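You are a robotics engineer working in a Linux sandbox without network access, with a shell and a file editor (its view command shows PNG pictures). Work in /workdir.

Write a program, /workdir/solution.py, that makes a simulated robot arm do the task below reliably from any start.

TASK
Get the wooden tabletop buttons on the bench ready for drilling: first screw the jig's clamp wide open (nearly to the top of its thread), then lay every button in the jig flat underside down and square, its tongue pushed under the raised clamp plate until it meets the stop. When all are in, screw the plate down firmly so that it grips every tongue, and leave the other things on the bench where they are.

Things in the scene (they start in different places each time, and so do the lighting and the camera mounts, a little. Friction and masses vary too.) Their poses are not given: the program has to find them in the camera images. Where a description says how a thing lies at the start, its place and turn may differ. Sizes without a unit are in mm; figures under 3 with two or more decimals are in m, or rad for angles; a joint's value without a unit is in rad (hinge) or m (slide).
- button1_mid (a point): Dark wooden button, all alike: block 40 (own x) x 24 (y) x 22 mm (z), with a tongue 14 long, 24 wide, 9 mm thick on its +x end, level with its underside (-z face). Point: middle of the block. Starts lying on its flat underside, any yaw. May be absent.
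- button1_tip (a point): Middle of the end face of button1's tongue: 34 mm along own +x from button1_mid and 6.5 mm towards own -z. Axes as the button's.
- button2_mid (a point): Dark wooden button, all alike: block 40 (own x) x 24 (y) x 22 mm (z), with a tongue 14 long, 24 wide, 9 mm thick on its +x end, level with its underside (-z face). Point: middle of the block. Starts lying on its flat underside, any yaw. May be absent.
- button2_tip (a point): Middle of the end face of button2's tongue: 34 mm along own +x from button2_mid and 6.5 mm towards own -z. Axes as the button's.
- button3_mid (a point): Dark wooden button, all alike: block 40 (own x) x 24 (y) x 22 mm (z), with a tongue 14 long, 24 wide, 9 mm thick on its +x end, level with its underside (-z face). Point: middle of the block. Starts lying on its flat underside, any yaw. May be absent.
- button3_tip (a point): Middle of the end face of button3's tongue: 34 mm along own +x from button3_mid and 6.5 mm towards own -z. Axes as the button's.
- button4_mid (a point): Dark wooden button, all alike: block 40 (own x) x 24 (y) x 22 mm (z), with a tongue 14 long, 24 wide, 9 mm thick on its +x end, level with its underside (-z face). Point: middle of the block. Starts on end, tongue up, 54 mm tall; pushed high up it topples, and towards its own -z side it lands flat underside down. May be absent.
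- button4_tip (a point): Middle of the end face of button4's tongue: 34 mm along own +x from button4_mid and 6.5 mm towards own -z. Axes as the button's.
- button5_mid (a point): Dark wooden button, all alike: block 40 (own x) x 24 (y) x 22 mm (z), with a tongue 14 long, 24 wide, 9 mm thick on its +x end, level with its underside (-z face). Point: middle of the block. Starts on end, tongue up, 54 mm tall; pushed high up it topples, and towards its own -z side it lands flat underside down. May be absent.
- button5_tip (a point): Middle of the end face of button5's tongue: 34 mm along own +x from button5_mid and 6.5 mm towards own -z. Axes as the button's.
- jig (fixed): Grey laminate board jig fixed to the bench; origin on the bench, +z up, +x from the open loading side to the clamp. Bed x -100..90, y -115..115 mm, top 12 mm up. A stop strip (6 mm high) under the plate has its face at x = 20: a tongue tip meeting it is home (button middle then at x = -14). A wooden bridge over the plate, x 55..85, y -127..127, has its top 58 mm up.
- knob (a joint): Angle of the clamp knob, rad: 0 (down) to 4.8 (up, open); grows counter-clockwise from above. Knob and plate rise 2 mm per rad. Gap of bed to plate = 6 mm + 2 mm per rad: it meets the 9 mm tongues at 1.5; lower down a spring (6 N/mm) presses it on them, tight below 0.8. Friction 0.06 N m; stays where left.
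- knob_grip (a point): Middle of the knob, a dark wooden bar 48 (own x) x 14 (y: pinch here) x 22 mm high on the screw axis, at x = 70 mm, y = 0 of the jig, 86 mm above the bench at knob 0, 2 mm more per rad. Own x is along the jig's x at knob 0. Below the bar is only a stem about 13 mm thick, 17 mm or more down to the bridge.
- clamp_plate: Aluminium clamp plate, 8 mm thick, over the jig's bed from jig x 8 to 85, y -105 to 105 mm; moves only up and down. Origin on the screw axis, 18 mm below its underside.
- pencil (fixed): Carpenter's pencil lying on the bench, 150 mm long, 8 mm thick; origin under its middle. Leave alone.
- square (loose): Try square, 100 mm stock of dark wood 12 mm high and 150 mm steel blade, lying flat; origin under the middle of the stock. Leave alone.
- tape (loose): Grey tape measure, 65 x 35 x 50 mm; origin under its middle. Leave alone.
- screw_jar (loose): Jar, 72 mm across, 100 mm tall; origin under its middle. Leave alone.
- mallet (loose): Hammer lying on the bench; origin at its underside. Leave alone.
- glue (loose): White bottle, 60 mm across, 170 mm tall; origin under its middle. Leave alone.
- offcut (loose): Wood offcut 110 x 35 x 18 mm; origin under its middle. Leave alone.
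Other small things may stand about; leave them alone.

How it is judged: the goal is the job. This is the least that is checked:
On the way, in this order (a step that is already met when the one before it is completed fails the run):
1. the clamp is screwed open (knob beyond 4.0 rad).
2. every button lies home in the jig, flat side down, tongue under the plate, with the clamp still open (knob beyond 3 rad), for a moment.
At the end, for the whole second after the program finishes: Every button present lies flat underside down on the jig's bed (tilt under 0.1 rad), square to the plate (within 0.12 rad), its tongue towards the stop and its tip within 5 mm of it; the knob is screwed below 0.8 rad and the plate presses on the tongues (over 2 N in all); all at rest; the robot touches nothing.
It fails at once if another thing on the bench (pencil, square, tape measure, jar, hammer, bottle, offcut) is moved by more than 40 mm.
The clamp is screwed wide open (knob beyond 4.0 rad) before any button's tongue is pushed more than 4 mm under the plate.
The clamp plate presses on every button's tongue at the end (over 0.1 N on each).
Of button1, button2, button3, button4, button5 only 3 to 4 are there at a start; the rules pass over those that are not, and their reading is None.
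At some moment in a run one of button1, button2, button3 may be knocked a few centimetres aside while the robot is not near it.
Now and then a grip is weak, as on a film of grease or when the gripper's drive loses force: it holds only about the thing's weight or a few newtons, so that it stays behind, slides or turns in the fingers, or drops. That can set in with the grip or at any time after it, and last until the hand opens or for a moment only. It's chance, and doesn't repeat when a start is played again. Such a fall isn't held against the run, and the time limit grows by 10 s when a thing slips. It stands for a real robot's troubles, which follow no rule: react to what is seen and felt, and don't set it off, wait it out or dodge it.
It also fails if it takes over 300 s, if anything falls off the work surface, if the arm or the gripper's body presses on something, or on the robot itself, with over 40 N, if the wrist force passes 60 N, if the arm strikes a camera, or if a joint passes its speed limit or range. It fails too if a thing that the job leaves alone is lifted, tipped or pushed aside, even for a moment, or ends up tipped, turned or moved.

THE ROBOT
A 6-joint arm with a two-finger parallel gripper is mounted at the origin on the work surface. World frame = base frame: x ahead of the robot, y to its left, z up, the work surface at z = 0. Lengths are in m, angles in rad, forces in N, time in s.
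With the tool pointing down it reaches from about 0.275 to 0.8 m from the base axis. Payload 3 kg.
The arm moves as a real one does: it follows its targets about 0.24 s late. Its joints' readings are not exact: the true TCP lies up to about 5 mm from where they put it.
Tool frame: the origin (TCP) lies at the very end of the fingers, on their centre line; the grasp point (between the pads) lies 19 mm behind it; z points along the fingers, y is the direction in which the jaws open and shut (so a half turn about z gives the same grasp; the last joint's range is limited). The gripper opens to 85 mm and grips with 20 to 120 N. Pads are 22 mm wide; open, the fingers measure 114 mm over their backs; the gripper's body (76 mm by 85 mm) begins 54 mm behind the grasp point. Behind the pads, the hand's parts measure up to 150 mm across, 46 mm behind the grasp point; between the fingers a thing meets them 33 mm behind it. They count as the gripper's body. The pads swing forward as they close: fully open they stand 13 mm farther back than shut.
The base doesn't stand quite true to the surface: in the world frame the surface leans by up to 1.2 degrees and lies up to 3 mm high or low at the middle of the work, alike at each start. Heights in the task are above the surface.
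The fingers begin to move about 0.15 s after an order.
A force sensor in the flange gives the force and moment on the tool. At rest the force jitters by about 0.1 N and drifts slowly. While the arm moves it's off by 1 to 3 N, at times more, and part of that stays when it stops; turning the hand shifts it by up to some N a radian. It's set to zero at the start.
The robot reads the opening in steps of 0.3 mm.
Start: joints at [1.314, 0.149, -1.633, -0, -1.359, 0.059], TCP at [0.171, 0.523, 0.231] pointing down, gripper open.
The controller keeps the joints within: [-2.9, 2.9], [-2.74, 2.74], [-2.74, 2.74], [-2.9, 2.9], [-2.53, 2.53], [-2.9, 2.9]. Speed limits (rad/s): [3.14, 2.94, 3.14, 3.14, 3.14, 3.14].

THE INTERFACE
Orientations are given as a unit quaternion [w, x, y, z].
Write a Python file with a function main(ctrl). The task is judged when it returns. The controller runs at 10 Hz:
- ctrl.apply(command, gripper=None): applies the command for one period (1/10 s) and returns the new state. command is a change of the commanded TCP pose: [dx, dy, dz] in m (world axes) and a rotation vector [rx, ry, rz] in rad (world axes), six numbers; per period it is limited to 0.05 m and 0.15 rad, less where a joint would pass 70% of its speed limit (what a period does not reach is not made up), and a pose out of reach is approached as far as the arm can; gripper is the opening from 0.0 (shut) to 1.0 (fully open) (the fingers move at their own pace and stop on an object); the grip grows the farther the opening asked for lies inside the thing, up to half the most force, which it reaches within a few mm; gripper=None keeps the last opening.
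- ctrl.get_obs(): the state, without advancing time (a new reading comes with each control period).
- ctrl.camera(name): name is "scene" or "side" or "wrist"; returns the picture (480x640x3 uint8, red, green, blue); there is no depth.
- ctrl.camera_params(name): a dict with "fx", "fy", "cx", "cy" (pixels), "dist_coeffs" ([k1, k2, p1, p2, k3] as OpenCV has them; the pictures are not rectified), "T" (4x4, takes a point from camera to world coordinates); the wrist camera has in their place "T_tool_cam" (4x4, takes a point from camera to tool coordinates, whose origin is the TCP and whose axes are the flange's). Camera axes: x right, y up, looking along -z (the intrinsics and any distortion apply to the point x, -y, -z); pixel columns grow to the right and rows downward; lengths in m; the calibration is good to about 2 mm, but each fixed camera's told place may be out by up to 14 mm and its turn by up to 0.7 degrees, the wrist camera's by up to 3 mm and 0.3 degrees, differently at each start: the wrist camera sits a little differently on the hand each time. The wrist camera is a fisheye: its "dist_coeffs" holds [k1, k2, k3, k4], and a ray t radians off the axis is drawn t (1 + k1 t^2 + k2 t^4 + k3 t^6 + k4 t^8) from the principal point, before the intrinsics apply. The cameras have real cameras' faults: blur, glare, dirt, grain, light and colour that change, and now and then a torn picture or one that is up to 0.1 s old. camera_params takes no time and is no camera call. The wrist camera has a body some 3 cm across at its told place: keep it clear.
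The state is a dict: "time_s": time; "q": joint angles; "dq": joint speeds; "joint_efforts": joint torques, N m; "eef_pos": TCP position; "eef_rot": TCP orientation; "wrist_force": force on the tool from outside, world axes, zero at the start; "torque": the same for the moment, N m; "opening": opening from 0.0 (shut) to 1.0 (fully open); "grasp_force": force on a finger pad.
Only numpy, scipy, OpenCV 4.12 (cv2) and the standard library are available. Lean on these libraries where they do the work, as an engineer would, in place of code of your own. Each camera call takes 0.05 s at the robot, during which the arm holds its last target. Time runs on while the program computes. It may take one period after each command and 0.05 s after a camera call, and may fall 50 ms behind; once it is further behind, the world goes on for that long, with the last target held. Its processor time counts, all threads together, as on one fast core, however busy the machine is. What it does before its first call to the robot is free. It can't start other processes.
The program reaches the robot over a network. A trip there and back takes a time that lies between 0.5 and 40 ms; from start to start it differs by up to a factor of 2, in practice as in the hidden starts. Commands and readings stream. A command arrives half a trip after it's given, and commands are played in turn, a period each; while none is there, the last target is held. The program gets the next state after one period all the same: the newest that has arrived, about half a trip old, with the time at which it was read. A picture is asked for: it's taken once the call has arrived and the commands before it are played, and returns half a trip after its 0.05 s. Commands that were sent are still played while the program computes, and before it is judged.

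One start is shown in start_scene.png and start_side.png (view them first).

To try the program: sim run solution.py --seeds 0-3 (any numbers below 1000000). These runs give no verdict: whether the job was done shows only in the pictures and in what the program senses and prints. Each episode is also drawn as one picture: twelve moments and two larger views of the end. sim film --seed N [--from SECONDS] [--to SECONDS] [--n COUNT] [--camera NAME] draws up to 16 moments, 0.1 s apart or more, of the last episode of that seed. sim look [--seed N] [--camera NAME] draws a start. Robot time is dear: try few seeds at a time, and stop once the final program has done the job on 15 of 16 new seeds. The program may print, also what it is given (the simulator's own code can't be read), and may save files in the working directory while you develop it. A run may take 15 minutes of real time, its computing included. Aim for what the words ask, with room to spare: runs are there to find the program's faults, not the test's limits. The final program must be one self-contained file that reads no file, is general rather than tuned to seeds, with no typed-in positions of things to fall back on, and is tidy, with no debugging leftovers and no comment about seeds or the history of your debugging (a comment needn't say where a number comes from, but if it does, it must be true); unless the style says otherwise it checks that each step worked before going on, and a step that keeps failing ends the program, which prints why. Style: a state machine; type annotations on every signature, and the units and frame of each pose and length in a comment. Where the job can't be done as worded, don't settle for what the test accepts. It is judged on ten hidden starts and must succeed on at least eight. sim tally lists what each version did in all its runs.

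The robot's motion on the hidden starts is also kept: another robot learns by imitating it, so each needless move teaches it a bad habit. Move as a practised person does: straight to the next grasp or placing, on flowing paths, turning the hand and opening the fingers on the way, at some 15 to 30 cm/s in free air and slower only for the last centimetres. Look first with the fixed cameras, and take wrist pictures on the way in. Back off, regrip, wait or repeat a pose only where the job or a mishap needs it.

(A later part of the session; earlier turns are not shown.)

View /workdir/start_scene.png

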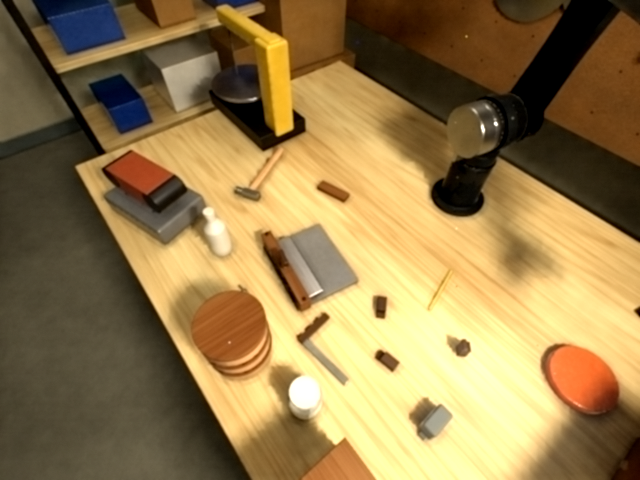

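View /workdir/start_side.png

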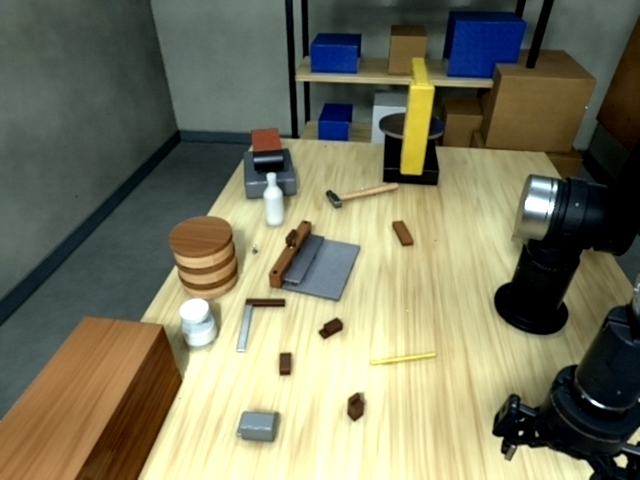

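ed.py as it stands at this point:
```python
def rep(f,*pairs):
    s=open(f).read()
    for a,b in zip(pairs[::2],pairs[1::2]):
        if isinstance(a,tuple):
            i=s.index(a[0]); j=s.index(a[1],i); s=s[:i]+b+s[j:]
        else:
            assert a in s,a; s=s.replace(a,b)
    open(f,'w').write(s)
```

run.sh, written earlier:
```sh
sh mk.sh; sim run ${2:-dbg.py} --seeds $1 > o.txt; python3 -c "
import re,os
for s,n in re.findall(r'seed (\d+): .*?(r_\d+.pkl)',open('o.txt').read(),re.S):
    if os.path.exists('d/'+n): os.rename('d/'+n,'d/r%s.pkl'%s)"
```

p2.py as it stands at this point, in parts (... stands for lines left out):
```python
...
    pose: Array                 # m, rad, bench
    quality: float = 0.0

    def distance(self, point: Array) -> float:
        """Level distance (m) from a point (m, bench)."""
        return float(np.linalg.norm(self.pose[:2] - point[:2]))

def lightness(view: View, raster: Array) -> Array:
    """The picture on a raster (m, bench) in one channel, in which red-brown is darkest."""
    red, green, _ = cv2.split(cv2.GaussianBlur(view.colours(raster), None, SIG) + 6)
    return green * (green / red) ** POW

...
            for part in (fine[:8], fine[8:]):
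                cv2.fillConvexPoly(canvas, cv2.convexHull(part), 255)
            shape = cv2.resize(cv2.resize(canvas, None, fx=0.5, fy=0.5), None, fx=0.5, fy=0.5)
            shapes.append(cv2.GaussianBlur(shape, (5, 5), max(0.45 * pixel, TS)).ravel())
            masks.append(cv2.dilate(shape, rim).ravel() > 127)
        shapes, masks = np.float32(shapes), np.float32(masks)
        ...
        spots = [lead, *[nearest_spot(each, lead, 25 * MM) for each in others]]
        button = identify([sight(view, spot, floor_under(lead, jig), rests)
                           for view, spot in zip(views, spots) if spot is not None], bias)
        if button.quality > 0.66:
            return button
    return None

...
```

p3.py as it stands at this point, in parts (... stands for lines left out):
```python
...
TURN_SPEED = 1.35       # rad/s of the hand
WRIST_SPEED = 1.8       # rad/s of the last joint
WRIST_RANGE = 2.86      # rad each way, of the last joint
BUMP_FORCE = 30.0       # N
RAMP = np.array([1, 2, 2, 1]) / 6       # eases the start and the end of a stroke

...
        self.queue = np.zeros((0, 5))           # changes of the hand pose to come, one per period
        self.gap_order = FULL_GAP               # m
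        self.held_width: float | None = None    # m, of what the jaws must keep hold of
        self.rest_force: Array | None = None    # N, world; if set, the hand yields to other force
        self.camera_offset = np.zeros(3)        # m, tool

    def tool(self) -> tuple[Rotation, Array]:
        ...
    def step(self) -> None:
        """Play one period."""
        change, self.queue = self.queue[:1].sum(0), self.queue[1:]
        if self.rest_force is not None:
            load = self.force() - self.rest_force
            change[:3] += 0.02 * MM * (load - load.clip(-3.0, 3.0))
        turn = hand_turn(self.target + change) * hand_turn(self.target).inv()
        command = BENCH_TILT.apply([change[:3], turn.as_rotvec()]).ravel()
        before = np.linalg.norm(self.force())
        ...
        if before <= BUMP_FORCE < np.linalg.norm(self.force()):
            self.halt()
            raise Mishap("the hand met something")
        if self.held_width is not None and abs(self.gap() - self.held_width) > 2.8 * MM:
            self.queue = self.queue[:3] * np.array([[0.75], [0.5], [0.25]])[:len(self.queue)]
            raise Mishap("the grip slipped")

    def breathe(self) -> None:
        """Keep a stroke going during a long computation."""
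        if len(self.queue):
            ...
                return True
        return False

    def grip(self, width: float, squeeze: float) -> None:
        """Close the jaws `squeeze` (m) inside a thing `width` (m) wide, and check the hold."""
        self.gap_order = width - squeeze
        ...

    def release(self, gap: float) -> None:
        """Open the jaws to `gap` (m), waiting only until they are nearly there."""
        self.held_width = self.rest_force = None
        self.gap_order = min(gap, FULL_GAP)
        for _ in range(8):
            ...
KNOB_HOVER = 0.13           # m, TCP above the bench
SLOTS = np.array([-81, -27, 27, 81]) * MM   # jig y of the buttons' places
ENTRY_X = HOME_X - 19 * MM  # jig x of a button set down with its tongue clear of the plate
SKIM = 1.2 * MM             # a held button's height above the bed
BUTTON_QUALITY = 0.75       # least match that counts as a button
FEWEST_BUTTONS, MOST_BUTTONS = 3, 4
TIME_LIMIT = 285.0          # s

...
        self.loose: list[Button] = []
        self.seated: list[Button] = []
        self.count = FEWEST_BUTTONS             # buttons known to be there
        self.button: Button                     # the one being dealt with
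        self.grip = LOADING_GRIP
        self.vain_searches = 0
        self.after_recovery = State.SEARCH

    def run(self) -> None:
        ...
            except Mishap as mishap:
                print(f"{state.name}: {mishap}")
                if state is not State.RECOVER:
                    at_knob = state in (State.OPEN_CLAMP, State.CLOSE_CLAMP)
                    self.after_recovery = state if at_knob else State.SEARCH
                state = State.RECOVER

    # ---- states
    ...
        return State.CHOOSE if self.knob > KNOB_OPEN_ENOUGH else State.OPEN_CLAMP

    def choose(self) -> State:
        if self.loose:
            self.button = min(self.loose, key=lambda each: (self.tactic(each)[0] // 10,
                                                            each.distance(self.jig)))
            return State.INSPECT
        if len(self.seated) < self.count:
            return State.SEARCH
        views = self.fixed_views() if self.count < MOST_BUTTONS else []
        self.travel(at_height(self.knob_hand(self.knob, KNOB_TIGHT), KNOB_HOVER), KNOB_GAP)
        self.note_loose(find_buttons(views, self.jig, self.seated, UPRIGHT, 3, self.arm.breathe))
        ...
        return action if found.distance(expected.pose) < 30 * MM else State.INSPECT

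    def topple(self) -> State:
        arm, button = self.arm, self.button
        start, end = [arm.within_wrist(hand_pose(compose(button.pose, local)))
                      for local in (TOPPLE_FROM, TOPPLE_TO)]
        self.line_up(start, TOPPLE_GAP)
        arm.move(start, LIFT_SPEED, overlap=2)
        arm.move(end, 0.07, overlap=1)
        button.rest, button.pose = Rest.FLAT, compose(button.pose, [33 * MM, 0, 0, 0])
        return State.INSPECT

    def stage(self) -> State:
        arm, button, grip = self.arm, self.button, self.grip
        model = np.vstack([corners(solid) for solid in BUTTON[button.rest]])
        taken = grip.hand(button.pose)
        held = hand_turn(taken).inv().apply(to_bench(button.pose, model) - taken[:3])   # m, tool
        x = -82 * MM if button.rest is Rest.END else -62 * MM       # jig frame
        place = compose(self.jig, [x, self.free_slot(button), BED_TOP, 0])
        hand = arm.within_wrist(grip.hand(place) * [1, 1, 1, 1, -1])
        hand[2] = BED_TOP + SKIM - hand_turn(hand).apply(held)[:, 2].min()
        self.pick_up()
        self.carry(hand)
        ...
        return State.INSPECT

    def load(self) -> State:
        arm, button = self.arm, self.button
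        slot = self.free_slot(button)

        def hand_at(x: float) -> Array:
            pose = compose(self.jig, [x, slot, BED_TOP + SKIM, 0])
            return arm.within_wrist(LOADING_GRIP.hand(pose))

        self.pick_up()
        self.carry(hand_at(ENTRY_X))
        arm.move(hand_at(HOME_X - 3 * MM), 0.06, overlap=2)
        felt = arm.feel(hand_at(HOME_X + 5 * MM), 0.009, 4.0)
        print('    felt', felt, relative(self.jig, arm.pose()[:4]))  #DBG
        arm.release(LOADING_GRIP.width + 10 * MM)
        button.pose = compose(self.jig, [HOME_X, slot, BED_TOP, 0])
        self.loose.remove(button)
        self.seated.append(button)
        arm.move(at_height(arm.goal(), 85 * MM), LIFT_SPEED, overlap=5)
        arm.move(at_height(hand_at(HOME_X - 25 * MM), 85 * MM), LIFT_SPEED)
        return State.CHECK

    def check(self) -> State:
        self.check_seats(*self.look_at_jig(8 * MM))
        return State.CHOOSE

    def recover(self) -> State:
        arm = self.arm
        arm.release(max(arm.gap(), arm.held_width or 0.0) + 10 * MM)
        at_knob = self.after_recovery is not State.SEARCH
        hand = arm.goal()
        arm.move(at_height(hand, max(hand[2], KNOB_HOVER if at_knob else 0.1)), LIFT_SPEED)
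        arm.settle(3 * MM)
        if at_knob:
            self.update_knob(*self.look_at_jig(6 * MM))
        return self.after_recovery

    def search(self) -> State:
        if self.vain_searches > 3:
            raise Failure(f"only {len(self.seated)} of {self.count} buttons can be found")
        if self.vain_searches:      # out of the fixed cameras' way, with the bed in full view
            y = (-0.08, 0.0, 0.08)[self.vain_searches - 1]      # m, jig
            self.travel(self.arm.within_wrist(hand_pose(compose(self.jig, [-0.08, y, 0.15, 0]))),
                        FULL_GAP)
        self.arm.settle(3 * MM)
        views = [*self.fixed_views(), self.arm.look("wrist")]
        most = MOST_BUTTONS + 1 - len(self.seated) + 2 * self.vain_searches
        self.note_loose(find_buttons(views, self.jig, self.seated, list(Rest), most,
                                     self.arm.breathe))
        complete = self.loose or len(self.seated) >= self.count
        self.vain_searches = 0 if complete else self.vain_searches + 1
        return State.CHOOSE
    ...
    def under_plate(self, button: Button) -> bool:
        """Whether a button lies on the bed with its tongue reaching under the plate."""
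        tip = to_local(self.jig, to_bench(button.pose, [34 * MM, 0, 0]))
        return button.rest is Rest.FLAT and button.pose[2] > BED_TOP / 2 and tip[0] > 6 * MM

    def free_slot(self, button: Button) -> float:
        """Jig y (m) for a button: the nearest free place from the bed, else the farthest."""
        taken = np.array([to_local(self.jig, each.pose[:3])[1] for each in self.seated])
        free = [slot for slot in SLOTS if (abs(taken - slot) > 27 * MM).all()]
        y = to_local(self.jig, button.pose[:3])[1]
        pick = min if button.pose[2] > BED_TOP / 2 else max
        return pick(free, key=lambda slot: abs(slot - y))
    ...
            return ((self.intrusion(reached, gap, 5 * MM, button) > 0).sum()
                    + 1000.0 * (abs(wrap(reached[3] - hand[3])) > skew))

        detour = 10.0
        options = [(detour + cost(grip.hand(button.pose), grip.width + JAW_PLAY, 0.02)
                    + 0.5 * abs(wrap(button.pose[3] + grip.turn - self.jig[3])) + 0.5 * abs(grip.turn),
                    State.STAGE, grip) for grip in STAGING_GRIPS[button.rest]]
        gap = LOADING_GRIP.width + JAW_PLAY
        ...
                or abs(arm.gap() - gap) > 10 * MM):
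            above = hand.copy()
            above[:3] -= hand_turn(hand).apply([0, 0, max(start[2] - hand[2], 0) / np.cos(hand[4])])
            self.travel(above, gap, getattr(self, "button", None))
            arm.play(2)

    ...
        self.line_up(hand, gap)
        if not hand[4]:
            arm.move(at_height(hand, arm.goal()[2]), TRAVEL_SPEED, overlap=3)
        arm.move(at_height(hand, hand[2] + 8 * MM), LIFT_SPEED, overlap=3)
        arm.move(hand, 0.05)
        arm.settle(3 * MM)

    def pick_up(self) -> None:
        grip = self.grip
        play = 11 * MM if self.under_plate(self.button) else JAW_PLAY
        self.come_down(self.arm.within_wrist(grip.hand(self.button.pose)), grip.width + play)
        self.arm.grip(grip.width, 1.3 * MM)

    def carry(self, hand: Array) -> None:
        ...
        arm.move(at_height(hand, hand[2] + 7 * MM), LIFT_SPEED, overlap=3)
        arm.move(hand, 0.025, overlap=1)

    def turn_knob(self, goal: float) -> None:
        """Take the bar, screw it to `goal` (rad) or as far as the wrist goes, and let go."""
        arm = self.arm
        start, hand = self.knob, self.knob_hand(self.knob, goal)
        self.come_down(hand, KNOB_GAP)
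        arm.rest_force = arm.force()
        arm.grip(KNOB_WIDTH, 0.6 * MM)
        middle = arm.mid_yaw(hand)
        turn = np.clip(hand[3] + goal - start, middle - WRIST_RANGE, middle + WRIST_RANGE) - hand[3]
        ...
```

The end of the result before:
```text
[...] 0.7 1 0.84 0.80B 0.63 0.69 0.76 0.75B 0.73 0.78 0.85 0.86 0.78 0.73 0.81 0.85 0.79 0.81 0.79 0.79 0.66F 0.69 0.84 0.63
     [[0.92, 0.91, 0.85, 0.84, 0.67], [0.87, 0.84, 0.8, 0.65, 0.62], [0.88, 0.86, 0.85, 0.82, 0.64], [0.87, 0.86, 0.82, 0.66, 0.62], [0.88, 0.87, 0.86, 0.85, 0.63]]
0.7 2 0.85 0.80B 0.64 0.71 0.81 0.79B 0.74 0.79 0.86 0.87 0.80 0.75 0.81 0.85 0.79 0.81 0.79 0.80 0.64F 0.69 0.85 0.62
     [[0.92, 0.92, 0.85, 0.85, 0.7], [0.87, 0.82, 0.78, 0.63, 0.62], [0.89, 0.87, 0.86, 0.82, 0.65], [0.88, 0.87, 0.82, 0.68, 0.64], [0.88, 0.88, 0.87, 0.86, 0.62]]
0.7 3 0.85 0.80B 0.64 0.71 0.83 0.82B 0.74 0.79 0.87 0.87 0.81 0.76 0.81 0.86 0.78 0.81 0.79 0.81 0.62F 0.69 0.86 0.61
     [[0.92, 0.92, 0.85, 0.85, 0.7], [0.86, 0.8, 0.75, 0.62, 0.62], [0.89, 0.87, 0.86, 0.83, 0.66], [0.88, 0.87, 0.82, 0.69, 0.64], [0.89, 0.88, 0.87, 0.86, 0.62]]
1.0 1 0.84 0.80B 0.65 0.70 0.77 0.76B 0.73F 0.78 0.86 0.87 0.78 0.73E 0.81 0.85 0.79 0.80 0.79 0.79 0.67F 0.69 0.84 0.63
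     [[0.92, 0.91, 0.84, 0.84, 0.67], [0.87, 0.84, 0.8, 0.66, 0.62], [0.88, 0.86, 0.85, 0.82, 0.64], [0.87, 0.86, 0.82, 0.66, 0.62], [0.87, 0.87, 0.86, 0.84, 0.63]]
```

```bash
cd /workdir; python3 - <<'E'
from ed import rep
rep('p2.py',"None, SIG)","None, 0.7)","** POW","** 1.5","max(0.45 * pixel, TS)","0.45 * pixel",
"""        if button.quality > 0.66:
""","""        in_place = bias is not None and button.rest is bias.rest and button.distance(near) < 20 * MM
        if button.quality > (0.52 if in_place else 0.66):
""")
rep('p3.py',"BUMP_FORCE = 30.0","BUMP_FORCE = 36.0",
("        self.rest_force: Array","        self.camera_offset = np.z"),"",
("        if self.rest_force is not None","        turn = hand_turn(self.target + c"),"",
"self.held_width = self.rest_force = None","self.held_width = None","        arm.rest_force = arm.force()\n","",
"        if self.held_width is not None and abs(self.gap() - self.held_width) > 2.8 * MM:\n","        if self.grip_lost():\n",
"    def breathe(",'''    def grip_lost(self) -> bool:
        """Whether the held thing has left the jaws or has turned and prised them apart."""
        if self.held_width is None:
            return False
        excess = self.gap() - self.held_width
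        return excess > 2.8 * MM or (excess < -0.7 * MM and self.obs["grasp_force"] < 1.0)

    def breathe(''',
("    def feel(","    def grip(self"),'''    def feel(self, goal: Array, speed: float, limit: float, overlap: int = 0) -> bool:
        """Like `move`, but stop and return True if more than `limit` (N) resists."""
        way = (goal - self.goal())[:3]
        way /= np.linalg.norm(way)
        start = self.force()
        self.plan(goal, speed)
        while len(self.queue) > overlap:
            self.step()
            if (start - self.force()) @ way > limit:
                self.halt()
                return True
        return False

    def move_warily(self, goal: Array, speed: float, overlap: int = 0) -> None:
        """Like `move`, where things are near but none should be in the way."""
        if self.feel(goal, speed, 12.0, overlap):
            raise Mishap("something is in the way")

''',
"KNOB_WIDTH, 0.6 * MM","KNOB_WIDTH, 0.5 * MM","grip.width, 1.3 * MM","grip.width, 1.1 * MM",
"SKIM = 1.2 * MM             # a held button's height above the bed","SKIM = 1.2 * MM             # a held button's height above the bed when it is let go\nSAG = 2.0 * MM              # the arm dips by about this as it turns from lowering to sliding",
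("        def hand_at(x","        print('    felt"),'''        def hand_at(x: float, lift: float = 0.0) -> Array:
            """Hand pose (bench) with the button at jig `x`, `lift` above its skim (m)."""
            pose = compose(self.jig, [x, slot, BED_TOP + SKIM + lift, 0])
            return arm.within_wrist(LOADING_GRIP.hand(pose))

        self.pick_up()
        self.carry(hand_at(ENTRY_X, SAG))
        arm.move_warily(hand_at(HOME_X - 2 * MM, SAG / 2), 0.06, overlap=1)
        felt = arm.feel(hand_at(HOME_X + 4 * MM), 0.01, 2.5)    # up to the stop
''',
("        arm.move(at_height(arm.goal(), 85","        return State.CHECK"),"""        arm.move(hand_at(HOME_X - 12 * MM, 60 * MM), LIFT_SPEED)
        arm.settle(10 * MM)
""",
("        if self.loose:\n            self.button","        views = self.fixed_views() if"),"""        if len(self.loose + self.seated) < self.count and (self.vain_searches < 2 or not self.loose):
            return State.SEARCH
        if self.loose:
            self.button = min(self.loose, key=lambda each: (
                not each.on_bed(), self.tactic(each)[0] // DETOUR_COST, each.distance(self.jig)))
            return State.INSPECT
""",
"        detour = 10.0\n","","(detour + cost","(DETOUR_COST + cost","FEWEST_BUTTONS, MOST","DETOUR_COST = 10.0          # of staging a button, against one point of the hand colliding\nFEWEST_BUTTONS, MOST",
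"JAW_PLAY, 0.02)","JAW_PLAY, 0.1)",
"+ 0.5 * abs(wrap(button.pose[3] + grip.turn - self.jig[3])) + 0.5 * abs(grip.turn),","+ 0.5 * abs(grip.turn) + abs(wrap(button.pose[3] + grip.turn - self.arm.goal()[3])),",
"button.pose[2] > BED_TOP / 2","button.on_bed()",
("    def recover(","    def search("),'''    def recover(self) -> State:
        arm = self.arm
        lost_at = arm.pose()
        arm.release(max(arm.gap(), arm.held_width or 0.0) + 10 * MM)
        hand = arm.goal()
        if self.interrupted in (State.OPEN_CLAMP, State.CLOSE_CLAMP):
            arm.move(at_height(hand, KNOB_HOVER), LIFT_SPEED)
            arm.settle(5 * MM)
            self.update_knob(*self.look_at_jig(6 * MM))
            return self.interrupted
        if self.button in self.loose and np.linalg.norm(
                (lost_at - self.grip.hand(self.button.pose))[:3] * [1, 1, 0.2]) < 12 * MM:
            return State.INSPECT        # the button has stayed behind
        # Step aside, so that all cameras see the place at a slant.
        aside = np.r_[rot_z(hand[3])[:, 1] * 60 * MM, 0, -hand[4]]
        aside[:2] *= -np.sign(aside[1])
        arm.move(at_height(hand, KNOB_HOVER), LIFT_SPEED, overlap=4)
        arm.move(arm.within_wrist(arm.goal() + aside), TRAVEL_SPEED)
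        return State.SEARCH

''',
"""                    at_knob = state in (State.OPEN_CLAMP, State.CLOSE_CLAMP)
                    self.after_recovery = state if at_knob else State.SEARCH
""","                    self.interrupted = state\n","self.after_recovery = State.SEARCH","self.interrupted = State.SURVEY         # the step that met the last mishap",
"self.button: Button                     #","self.button: Button | None = None       #",'getattr(self, "button", None)',"self.button",
"complete = self.loose or len(self.seated) >= self.count","complete = len(self.loose + self.seated) >= self.count",
"""        taken = np.array([to_local(self.jig, each.pose[:3])[1] for each in self.seated])
        free = [slot for slot in SLOTS if (abs(taken - slot) > 27 * MM).all()]
""","""        taken = [to_local(self.jig, each.pose[:3])[1] for each in self.seated + self.loose
                 if each.on_bed() and each is not button]
        room = abs(SLOTS[:, None] - taken).min(1, initial=45 * MM)
        free = SLOTS[room == room.max()]
""",
"""        arm.move(at_height(hand, hand[2] + 8 * MM), LIFT_SPEED, overlap=3)
        arm.move(hand, 0.05)
        arm.settle(3 * MM)""","""        arm.move_warily(at_height(hand, hand[2] + 8 * MM), LIFT_SPEED, overlap=3)
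        arm.move_warily(hand, 0.05)
        arm.settle(4 * MM)""",
("        arm, button = self.arm, self.button\n        if self.under_plate","    def turn_knob"),"""        arm, button = self.arm, self.button
        way = relative(hand[:4], arm.goal()[:4])
        in_line = (button.on_bed() and self.grip is LOADING_GRIP
                   and abs(way[1]) < 20 * MM and abs(way[3]) < 0.4)
        if in_line or self.under_plate(button):
            arm.move(at_height(arm.goal(), hand[2] + SAG / 2), LIFT_SPEED)
        if self.under_plate(button):
            back = ENTRY_X - to_local(self.jig, button.pose[:3])[0]
            arm.move(arm.goal() + np.r_[rot_z(self.jig[3])[:, 0] * back, 0, 0], 0.06, overlap=1)
        if in_line:
            arm.move(hand, 0.08, overlap=2)
            return
        self.travel(at_height(hand, hand[2] + 45 * MM), None, button, arm.goal()[2] + 45 * MM)
        arm.play(2)
        arm.move_warily(at_height(hand, hand[2] + 7 * MM), LIFT_SPEED, overlap=3)
        arm.move_warily(hand, 0.035, overlap=1)

""")
rep('p2.py',"    def distance(self","    def on_bed(self) -> bool:\n        return self.pose[2] > BED_TOP / 2\n\n    def distance(self")
E
sh run.sh 0,1,6; cat o.txt | grep -v '^ *$' | cut -c1-110
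```

```text
seed 0: ran (100.15 s, 5.5 s of it while the program computed)
  peaks (forces smoothed over 0.04 s; joint_speed as a share of its limit): {'wrist_N': 30.93, 'joint_speed': 
  printed:
    r_876924.pkl
    0.0 SURVEY
        [ 0.5579 -0.0806 -0.     -0.2055]
        1.239908118129175
        [ 0.0026 -0.0005  0.0015]
        FLAT [ 0.4609  0.3493 -0.      2.7227] q0.89
        END [0.4259 0.2735 0.     0.3142] q0.87
        END [ 0.55    0.1186  0.     -0.6283] q0.87
        FLAT [ 0.6208  0.235  -0.      1.2566] q0.87
        FLAT [ 0.6134  0.4159 -0.      2.1991] q0.60
        jig [ 0.5692 -0.0914 -0.0004 -0.2176] 0.6
        knob 1.57 1.32 0.73
    4.3 OPEN_CLAMP
       grip 0.013705503512880563 11.25402856618166 4
        jig [ 0.5681 -0.091   0.0033 -0.2169] 0.6
        knob 4.55 4.53 0.73
    10.4 CHOOSE
    10.4 INSPECT
        support 0.7
        FLAT [ 0.6321  0.2243 -0.      1.2566] q0.87
        FLAT [0.6333 0.2313 0.     1.1986] q0.77
        tactic 0.0 State.LOAD Grip(turn=0.0, width=0.024, tips=(0, 0, 0.005), lean=0.0)
    12.7 LOAD
       grip 0.023350117096018738 22.06532657146454 3
    LOAD: something is in the way
    17.4 RECOVER
    18.9 SEARCH
        FLAT [ 0.4715  0.3375 -0.      2.7227] q0.89
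        END [ 0.5609  0.1077  0.     -0.6283] q0.87
        END [0.4365 0.262  0.     0.3142] q0.86
        FLAT [ 0.5261 -0.1604  0.012  -0.2094] q0.85
        LEFT [ 0.6988  0.0689  0.     -3.1416] q0.61
    19.4 CHOOSE
    19.4 INSPECT
       block 0.68 [-0.44 -0.66 -0.76]
        FLAT [ 0.5261 -0.1604  0.012  -0.2094] q0.85
        FLAT [ 0.5232 -0.1635  0.012  -0.2184] q0.00
        tactic 0.0 State.LOAD Grip(turn=0.0, width=0.024, tips=(0, 0, 0.005), lean=0.0)
    21.9 LOAD
       grip 0.023350117096018738 22.361143827438354 3
    LOAD: something is in the way
    24.6 RECOVER
    24.9 INSPECT
        surprise FLAT [ 0.5351 -0.1665  0.012   2.9322] q0.81
        support 0.68
        FLAT [ 0.5232 -0.1635  0.012  -0.2184] q0.00
        FLAT [ 0.5356 -0.1661  0.012   2.9284] q0.82
        tactic 0.0 State.LOAD Grip(turn=0.0, width=0.024, tips=(0, 0, 0.005), lean=0.0)
    25.9 LOAD
       grip 0.023603922716627635 28.608175780100282 3
        felt False [-0.0109 -0.0806  0.0186  0.001 ]
    36.0 CHECK
        jig [ 0.5677 -0.0907  0.0031 -0.2165] 0.56
       block 0.68 [-0.35 -0.54 -0.62]
        seat [-0.0178 -0.0808  0.012  -0.008 ]
        jig [ 0.5683 -0.0908  0.0007 -0.2158] 0.57
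       block 0.64 [-0.33 -0.51 -0.58]
        seat [-0.0173 -0.0808  0.012  -0.0089]
    a loaded button does not lie home
    36.3 CHOOSE
    36.3 INSPECT
       block 0.63 [-0.35 -0.55 -0.63]
        FLAT [ 0.5348 -0.1666  0.012  -0.2265] q0.00
        FLAT [ 0.5351 -0.1663  0.012  -0.2234] q0.00
        tactic 0.0 State.LOAD Grip(turn=0.0, width=0.024, tips=(0, 0, 0.005), lean=0.0)
    36.9 LOAD
       grip 0.023350117096018738 22.330481708049774 3
    LOAD: something is in the way
    40.0 RECOVER
    41.5 SEARCH
        FLAT [ 0.4715  0.3375 -0.      2.7227] q0.89
        FLAT [ 0.5302 -0.1642  0.012   2.9322] q0.88
        END [ 0.5609  0.1077  0.     -0.6283] q0.87
        END [0.4365 0.262  0.     0.3142] q0.86
        LEFT [ 0.6988  0.0689  0.     -3.1416] q0.61
    42.0 CHOOSE
    42.0 INSPECT
        support 0.67
        FLAT [ 0.5302 -0.1642  0.012   2.9322] q0.88
        FLAT [ 0.5281 -0.1631  0.012   2.9473] q0.75
        tactic 0.0 State.LOAD Grip(turn=0.0, width=0.024, tips=(0, 0, 0.005), lean=0.0)
    46.6 LOAD
       grip 0.023350117096018738 22.429243326187134 3
        felt True [-0.0156 -0.0812  0.019  -0.0001]
    53.5 CHECK
        jig [ 0.568  -0.0908  0.0028 -0.2164] 0.57
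       block 0.54 [-0.36 -0.54 -0.59]
        seat [-0.0159 -0.0815  0.012  -0.0003]
    53.6 CHOOSE
    53.6 INSPECT
        support 0.69
        END [0.4365 0.262  0.     0.3142] q0.86
        END [ 0.4342  0.2728 -0.      0.2941] q0.78
        tactic 1.0 State.TOPPLE Grip(turn=0.0, width=0.024, tips=(0, 0, 0.005), lean=0.0)
    56.1 TOPPLE
    57.2 INSPECT
        support 0.73
        FLAT [ 0.4658  0.2824 -0.      0.2941] q0.78
        FLAT [0.4638 0.2813 0.     0.2894] q0.76
        tactic 0.0 State.LOAD Grip(turn=0.0, width=0.024, tips=(0, 0, 0.005), lean=0.0)
    58.0 LOAD
       grip 0.023350117096018738 22.36211657524109 3
        felt True [-0.0142 -0.0267  0.019  -0.    ]
    64.4 CHECK
        jig [ 0.5681 -0.0904  0.0029 -0.2178] 0.57
       block 0.35 [0.43 0.54 0.55]
        seat None
       block 0.56 [-0.3  -0.46 -0.5 ]
        seat [-0.0171 -0.0276  0.012   0.0007]
        jig [ 0.5687 -0.0907  0.0005 -0.217 ] 0.57
       block 0.34 [0.05 0.24 0.31]
        seat None
    a loaded button does not lie home
       block 0.53 [-0.28 -0.42 -0.45]
        seat [-0.0155 -0.0271  0.012  -0.0024]
    64.7 CHOOSE
    64.7 SEARCH
        FLAT [ 0.4715  0.3375 -0.      2.7227] q0.89
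        END [ 0.5609  0.1077  0.     -0.6283] q0.89
        FLAT [ 0.4931 -0.1566  0.012  -0.2094] q0.84
        BACK [ 0.6982  0.0696 -0.     -2.9322] q0.62
        BACK [ 0.6536  0.0632 -0.     -3.0369] q0.59
    64.9 CHOOSE
    64.9 INSPECT
        support 0.74
        FLAT [ 0.4931 -0.1566  0.012  -0.2094] q0.84
        FLAT [ 0.489  -0.1611  0.012  -0.1837] q0.82
        tactic 0.0 State.LOAD Grip(turn=0.0, width=0.024, tips=(0, 0, 0.005), lean=0.0)
    66.9 LOAD
       grip 0.023350117096018738 22.417944073677063 3
        felt True [-0.0151 -0.0807  0.019  -0.0001]
    71.5 CHECK
        jig [ 0.5681 -0.0906  0.0028 -0.2165] 0.57
       block 0.49 [-0.26 -0.37 -0.38]
        seat [-0.0166 -0.0267  0.012  -0.0142]
       block 0.57 [-0.36 -0.54 -0.57]
        seat [-0.0145 -0.081   0.012  -0.0006]
    71.5 CHOOSE
    71.5 INSPECT
        support 0.68
        FLAT [ 0.4715  0.3375 -0.      2.7227] q0.89
        FLAT [ 0.4707  0.3495 -0.      2.7184] q0.78
        tactic 0.0 State.LOAD Grip(turn=0.0, width=0.024, tips=(0, 0, 0.005), lean=0.0)
    74.6 LOAD
       grip 0.023350117096018738 22.299360930919647 3
        felt True [-0.0144  0.0271  0.0187 -0.    ]
    81.7 CHECK
        jig [ 0.5682 -0.0907  0.0022 -0.2175] 0.63
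       block 0.66 [-0.22 -0.47 -0.6 ]
        seat [-0.0163 -0.0272  0.012   0.0064]
       block 0.64 [-0.39 -0.67 -0.81]
        seat [-0.0143 -0.081   0.012  -0.0022]
       block 0.59 [-0.41 -0.66 -0.79]
        seat [-0.0151  0.0266  0.012   0.0067]
    81.7 CHOOSE
    81.7 INSPECT
        support 0.71
        END [ 0.5609  0.1077  0.     -0.6283] q0.89
        END [ 0.5605  0.1123  0.     -0.629 ] q0.79
        tactic 6.0 State.TOPPLE Grip(turn=0.0, width=0.024, tips=(0, 0, 0.005), lean=0.0)
    83.3 TOPPLE
    84.6 INSPECT
        support 0.75
        FLAT [ 0.5871  0.0929  0.     -0.629 ] q0.79
        FLAT [ 0.5854  0.0936  0.     -0.6291] q0.71
        tactic 2.0 State.LOAD Grip(turn=0.0, width=0.024, tips=(0, 0, 0.005), lean=0.0)
    85.4 LOAD
       grip 0.023350117096018738 22.292352318763733 3
        felt True [-0.0144  0.0811  0.019   0.0003]
    90.7 CHECK
        jig [ 0.5684 -0.0898  0.0025 -0.2163] 0.66
       block 0.62 [-0.37 -0.63 -0.76]
        seat [-0.0141 -0.0272  0.012   0.0032]
       block 0.64 [-0.39 -0.65 -0.8 ]
        seat [-0.0143 -0.081   0.012  -0.0117]
       block 0.65 [-0.21 -0.46 -0.58]
        seat [-0.0168  0.0265  0.012   0.0039]
       block 0.53 [-0.3  -0.48 -0.53]
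        seat [-0.0147  0.0802  0.012   0.0022]
    90.8 CHOOSE
    91.2 CLOSE_CLAMP
       grip 0.013705503512880563 10.957674086093903 4
        jig [ 0.5685 -0.0917  0.0007 -0.2155] 0.59
        knob 0.4 0.39 0.75
       block 0.74 [-0.32 -0.52 -0.58]
        seat [-0.0123 -0.027   0.012  -0.0003]
       block 0.7 [-0.37 -0.61 -0.72]
        seat [-0.0124 -0.0811  0.012  -0.0144]
       block 0.71 [-0.35 -0.53 -0.58]
        seat [-0.0129  0.0262  0.012   0.0135]
       block 0.7 [-0.26 -0.41 -0.46]
        seat [-0.0136  0.0799  0.012  -0.0122]
    Done: all buttons lie home and the clamp is tight.
seed 1: stopped at 94.32 s: the force at the wrist passed 60 N (94.32 s, 8.46 s of it while the program comput
  peaks (forces smoothed over 0.04 s; joint_speed as a share of its limit): {'wrist_N': 63.44, 'joint_speed': 
  printed:
    r_883035.pkl
    0.0 SURVEY
        [ 0.5728 -0.2131 -0.      0.192 ]
        1.5526186850617523
        [0.0019 0.0026 0.0015]
        FLAT [ 0.4536  0.2852 -0.     -0.9425] q0.90
        END [ 0.5236  0.329   0.     -2.9322] q0.89
        FLAT [ 0.6066  0.0143 -0.      1.1519] q0.88
        END [ 0.5412  0.1746  0.     -3.0369] q0.84
        FLAT [ 0.2417 -0.2019 -0.     -1.0472] q0.69
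        jig [ 0.5698 -0.2236 -0.0001  0.1929] 0.73
        knob 1.57 1.71 0.68
    4.6 OPEN_CLAMP
       grip 0.013705503512880563 12.021715342998505 4
        jig [ 0.5699 -0.2241  0.004   0.1942] 0.71
        knob 4.55 4.57 0.71
    10.5 CHOOSE
    10.5 INSPECT
        support 0.71
        FLAT [ 0.6037  0.0037 -0.      1.1519] q0.88
        FLAT [ 0.6063  0.0043 -0.      1.1325] q0.83
        tactic 0.0 State.LOAD Grip(turn=0.0, width=0.024, tips=(0, 0, 0.005), lean=0.0)
    12.4 LOAD
       grip 0.023350117096018738 22.278670370578766 3
        felt True [-0.0141 -0.0806  0.019  -0.0008]
    19.1 CHECK
        jig [ 0.5685 -0.2245  0.0023  0.1932] 0.69
       block 0.55 [-0.36 -0.5  -0.58]
        seat [-0.0168 -0.0806  0.012  -0.0121]
    19.2 CHOOSE
    19.2 INSPECT
        support 0.55
        END [ 0.5382  0.1641  0.     -3.0369] q0.84
        END [ 0.5396  0.1668 -0.     -3.0615] q0.66
        tactic 0.0 State.TOPPLE Grip(turn=0.0, width=0.024, tips=(0, 0, 0.005), lean=0.0)
    22.6 TOPPLE
    23.7 INSPECT
        support 0.73
        FLAT [ 0.5067  0.1641 -0.     -3.0615] q0.66
        FLAT [ 0.5093  0.1655 -0.     -3.0869] q0.82
        tactic 0.0 State.LOAD Grip(turn=0.0, width=0.024, tips=(0, 0, 0.005), lean=0.0)
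    24.3 LOAD
       grip 0.023350117096018738 22.41786628961563 3
        felt True [-0.0259 -0.03    0.018  -0.008 ]
    31.0 CHECK
        jig [ 0.5702 -0.2241  0.0031  0.1938] 0.66
       block 0.53 [-0.18 -0.34 -0.44]
        seat [-0.0162 -0.0805  0.012   0.0557]
       block 0.55 [-0.28 -0.42 -0.47]
        seat [-0.0177 -0.0301  0.012   0.0561]
        jig [ 0.5699 -0.224   0.0003  0.1945] 0.68
       block 0.53 [-0.25 -0.4  -0.47]
        seat [-0.0175 -0.0299  0.012   0.0594]
    a loaded button does not lie home
    31.4 CHOOSE
    31.4 INSPECT
       block 0.57 [-0.21 -0.34 -0.43]
        FLAT [ 0.5584 -0.2563  0.012   0.2523] q0.00
        FLAT [ 0.5591 -0.2555  0.012   0.1821] q0.00
        tactic 0.0 State.LOAD Grip(turn=0.0, width=0.024, tips=(0, 0, 0.005), lean=0.0)
    32.5 LOAD
       grip 0.023350117096018738 22.256547510623932 3
    LOAD: something is in the way
    35.6 RECOVER
    35.9 INSPECT
       block 0.55 [-0.12 -0.2  -0.23]
        FLAT [ 0.5591 -0.2555  0.012   0.1821] q0.00
        FLAT [ 0.5582 -0.2518  0.012   0.1857] q0.00
        tactic 0.0 State.LOAD Grip(turn=0.0, width=0.024, tips=(0, 0, 0.005), lean=0.0)
    37.0 LOAD
       grip 0.023350117096018738 21.790315664839 3
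    LOAD: something is in the way
    40.1 RECOVER
    40.5 INSPECT
       block 0.46 [-0.11 -0.11 -0.12]
        FLAT [ 0.5582 -0.2518  0.012   0.1857] q0.00
        FLAT [ 0.558  -0.2501  0.012   0.1715] q0.00
        tactic 0.0 State.LOAD Grip(turn=0.0, width=0.024, tips=(0, 0, 0.005), lean=0.0)
    41.7 LOAD
       grip 0.023350117096018738 20.306890660431236 3
    LOAD: something is in the way
    44.7 RECOVER
    45.0 INSPECT
       block 0.44 [-0.14 -0.13 -0.13]
        FLAT [ 0.558  -0.2501  0.012   0.1715] q0.00
        FLAT [ 0.5574 -0.2483  0.012   0.1635] q0.00
        tactic 0.0 State.LOAD Grip(turn=0.0, width=0.024, tips=(0, 0, 0.005), lean=0.0)
    46.3 LOAD
       grip 0.023096311475409838 14.767805859446526 3
    LOAD: something is in the way
    49.3 RECOVER
    49.6 INSPECT
       block 0.43 [-0.08 -0.04  0.01]
        surprise FLAT [ 0.5213 -0.2557  0.012   0.2094] q0.72
        support 0.63
        FLAT [ 0.5574 -0.2483  0.012   0.1635] q0.00
        FLAT [ 0.5192 -0.2559  0.012   0.2056] q0.83
        tactic 0.0 State.LOAD Grip(turn=0.0, width=0.024, tips=(0, 0, 0.005), lean=0.0)
    50.8 INSPECT
        support 0.63
        FLAT [ 0.5192 -0.2559  0.012   0.2056] q0.83
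        FLAT [ 0.5183 -0.2554  0.012   0.1987] q0.74
        tactic 0.0 State.LOAD Grip(turn=0.0, width=0.024, tips=(0, 0, 0.005), lean=0.0)
    52.2 LOAD
       grip 0.023350117096018738 22.323995232582092 3
        felt True [-0.015  -0.0268  0.0191 -0.0004]
    56.9 CHECK
        jig [ 0.5688 -0.2246  0.0025  0.1934] 0.68
       block 0.55 [-0.15 -0.32 -0.42]
        seat [-0.0173 -0.0802  0.012   0.0227]
       block 0.53 [-0.31 -0.43 -0.51]
        seat [-0.0175 -0.0269  0.012   0.0209]
        jig [ 0.5696 -0.2239  0.0002  0.194 ] 0.68
       block 0.5 [-0.19 -0.33 -0.43]
        seat [-0.0148 -0.0803  0.012   0.0317]
       block 0.57 [-0.28 -0.42 -0.51]
        seat [-0.0163 -0.0267  0.012  -0.0119]
    57.2 CHOOSE
    57.2 INSPECT
        support 0.73
        FLAT [ 0.4506  0.2747 -0.     -0.9425] q0.90
        FLAT [ 0.4518  0.2809 -0.     -0.8859] q0.81
        tactic 0.0 State.LOAD Grip(turn=0.0, width=0.024, tips=(0, 0, 0.005), lean=0.0)
    60.1 LOAD
       grip 0.023350117096018738 22.380819618701935 3
        felt True [-0.015   0.0272  0.0191 -0.0011]
    66.9 CHECK
        jig [ 0.5691 -0.2244  0.0027  0.1928] 0.68
       block 0.39 [-0.01 -0.01 -0.01]
        seat None
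       block 0.52 [-0.03 -0.16 -0.22]
        seat [-0.0174 -0.0299  0.012  -0.0323]
       block 0.56 [-0.27 -0.42 -0.51]
        seat [-0.0173  0.0275  0.012  -0.0014]
        jig [ 0.5698 -0.224   0.0005  0.1937] 0.69
       block 0.42 [-0.02 -0.02 -0.02]
        seat None
    a loaded button does not lie home
       block 0.55 [-0.04 -0.19 -0.29]
        seat [-0.0164 -0.0228  0.012  -0.077 ]
       block 0.56 [-0.27 -0.41 -0.5 ]
        seat [-0.0155  0.0277  0.012  -0.0017]
    67.2 CHOOSE
    67.2 SEARCH
        END [ 0.5206  0.32    0.     -2.9322] q0.85
        BACK [ 0.6202  0.1171 -0.     -2.7227] q0.65
        BACK [ 0.6596  0.1317 -0.     -2.8274] q0.59
        END [ 0.2653  0.4965  0.     -1.4661] q0.51
        RIGHT [0.19   0.5477 0.     1.6755] q0.50
    67.4 CHOOSE
    67.4 SEARCH
        END [ 0.5206  0.32    0.     -2.9322] q0.85
        FLAT [ 0.2387 -0.2139 -0.     -1.0472] q0.69
        BACK [ 0.6204  0.1177 -0.     -2.7227] q0.65
        FLAT [ 0.5234 -0.5775 -0.     -1.4661] q0.65
        FLAT [ 0.2622  0.4898 -0.      1.4661] q0.59
    70.0 CHOOSE
    70.0 INSPECT
        support 0.61
        END [ 0.5206  0.32    0.     -2.9322] q0.85
        END [ 0.5218  0.3245 -0.     -2.9079] q0.73
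        tactic 0.0 State.TOPPLE Grip(turn=0.0, width=0.024, tips=(0, 0, 0.005), lean=0.0)
    75.0 TOPPLE
    76.1 INSPECT
        support 0.74
        FLAT [ 0.4897  0.3169 -0.     -2.9079] q0.73
        FLAT [ 0.4922  0.3176 -0.     -2.9185] q0.83
        tactic 0.0 State.LOAD Grip(turn=0.0, width=0.024, tips=(0, 0, 0.005), lean=0.0)
    76.8 LOAD
       grip 0.023350117096018738 22.301059663295746 3
        felt True [-0.0147 -0.0813  0.0192  0.0002]
    84.0 CHECK
        jig [ 0.5685 -0.2244  0.0024  0.1933] 0.69
       block 0.57 [0.07 0.04 0.01]
        seat None
       block 0.49 [-0.14 -0.22 -0.28]
        seat [-0.0148  0.0275  0.012  -0.0402]
       block 0.53 [-0.3  -0.45 -0.54]
        seat [-0.0157 -0.0813  0.012  -0.014 ]
        jig [ 0.5693 -0.224   0.0002  0.1943] 0.7
       block 0.56 [ 0.03  0.02 -0.03]
        seat None
    a loaded button does not lie home
    84.3 CHOOSE
    84.3 SEARCH
        FLAT [ 0.2397 -0.2153 -0.     -1.0472] q0.68
        FLAT [ 0.2727 -0.2637  0.     -1.0472] q0.66
        BACK [ 0.6202  0.1171 -0.     -2.7227] q0.65
        BACK [ 0.5034 -0.4848 -0.     -1.5708] q0.65
        LEFT [ 0.3564 -0.344   0.      0.3142] q0.60
    85.7 CHOOSE
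    85.7 SEARCH
        FLAT [ 0.2387 -0.2139 -0.     -1.0472] q0.69
        BACK [ 0.6204  0.1177 -0.     -2.7227] q0.66
        FLAT [ 0.4859 -0.4059 -0.      1.6755] q0.59
        LEFT [ 0.6602  0.1313  0.     -2.9322] q0.59
        FLAT [ 0.2694 -0.2702  0.     -1.0472] q0.58
    88.5 CHOOSE
    88.5 INSPECT
        support 0.45
        FLAT [ 0.2387 -0.2139 -0.     -1.0472] q0.69
        FLAT [ 0.234  -0.2189  0.     -1.0878] q0.53
        tactic 52.826027354012695 State.STAGE Grip(turn=1.5707963267948966, width=0.04, tips=(0, 0, 0.012), le
    93.1 STAGE
    STAGE: the hand met something
    94.2 RECOVER
seed 6: stopped at 29.25 s: the force at the wrist passed 60 N (29.25 s, 0.61 s of it while the program comput
  peaks (forces smoothed over 0.04 s; joint_speed as a share of its limit): {'wrist_N': 64.64, 'joint_speed': 
  printed:
    r_880443.pkl
    0.0 SURVEY
        [ 0.4652 -0.1807 -0.     -0.0533]
        1.1635528346628863
        [ 0.0008 -0.0003  0.0031]
        END [0.5116 0.2144 0.     1.1519] q0.88
        FLAT [ 0.4985  0.0867 -0.     -0.9425] q0.82
        FLAT [ 0.6424  0.2214 -0.     -1.2566] q0.81
        FLAT [ 0.5709  0.4342 -0.      1.0472] q0.64
        FLAT [ 0.6038 -0.0147 -0.     -3.1416] q0.60
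        jig [ 0.461  -0.1868 -0.0009 -0.0586] 0.64
        knob 1.57 1.09 0.62
    4.4 OPEN_CLAMP
       grip 0.013705503512880563 12.853572517633438 4
        jig [ 0.4605 -0.1876  0.0029 -0.0593] 0.66
        knob 4.55 4.57 0.75
    10.7 CHOOSE
    10.7 INSPECT
        support 0.59
        FLAT [ 0.4943  0.0806 -0.     -0.9425] q0.82
        FLAT [ 0.4978  0.077  -0.     -0.9587] q0.63
        tactic 0.0 State.LOAD Grip(turn=0.0, width=0.024, tips=(0, 0, 0.005), lean=0.0)
    13.5 LOAD
       grip 0.023350117096018738 22.350880801677704 3
        felt True [-0.0147 -0.0811  0.0189  0.    ]
    19.8 CHECK
        jig [ 0.458  -0.1881  0.0066 -0.0619] 0.64
       block 0.62 [-0.2  -0.37 -0.39]
        seat [-0.0181 -0.0805  0.012  -0.    ]
        jig [ 0.46   -0.1875  0.0004 -0.0585] 0.66
       block 0.58 [-0.18 -0.3  -0.37]
        seat [-0.0155 -0.0803  0.012  -0.003 ]
    20.1 CHOOSE
    20.1 INSPECT
        surprise None
        support 0.53
        END [0.5073 0.2083 0.     1.1519] q0.88
        END [ 0.5076  0.2075 -0.      1.162 ] q0.78
        tactic 0.0 State.TOPPLE Grip(turn=0.0, width=0.024, tips=(0, 0, 0.005), lean=0.0)
    22.6 TOPPLE
    24.0 INSPECT
        support 0.61
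        FLAT [ 0.5207  0.2378 -0.      1.162 ] q0.78
        FLAT [ 0.5206  0.2349 -0.      1.1569] q0.63
        tactic 0.0 State.LOAD Grip(turn=0.0, width=0.024, tips=(0, 0, 0.005), lean=0.0)
    24.7 LOAD
       grip 0.023350117096018738 22.275725305080414 3
    LOAD: the hand met something
    29.2 RECOVER
seed 0 drawn, picture: /workdir/pics/film_24_0.png
seed 1 drawn, picture: /workdir/pics/film_24_1.png
seed 6 drawn, picture: /workdir/pics/film_24_6.png
3 run
```

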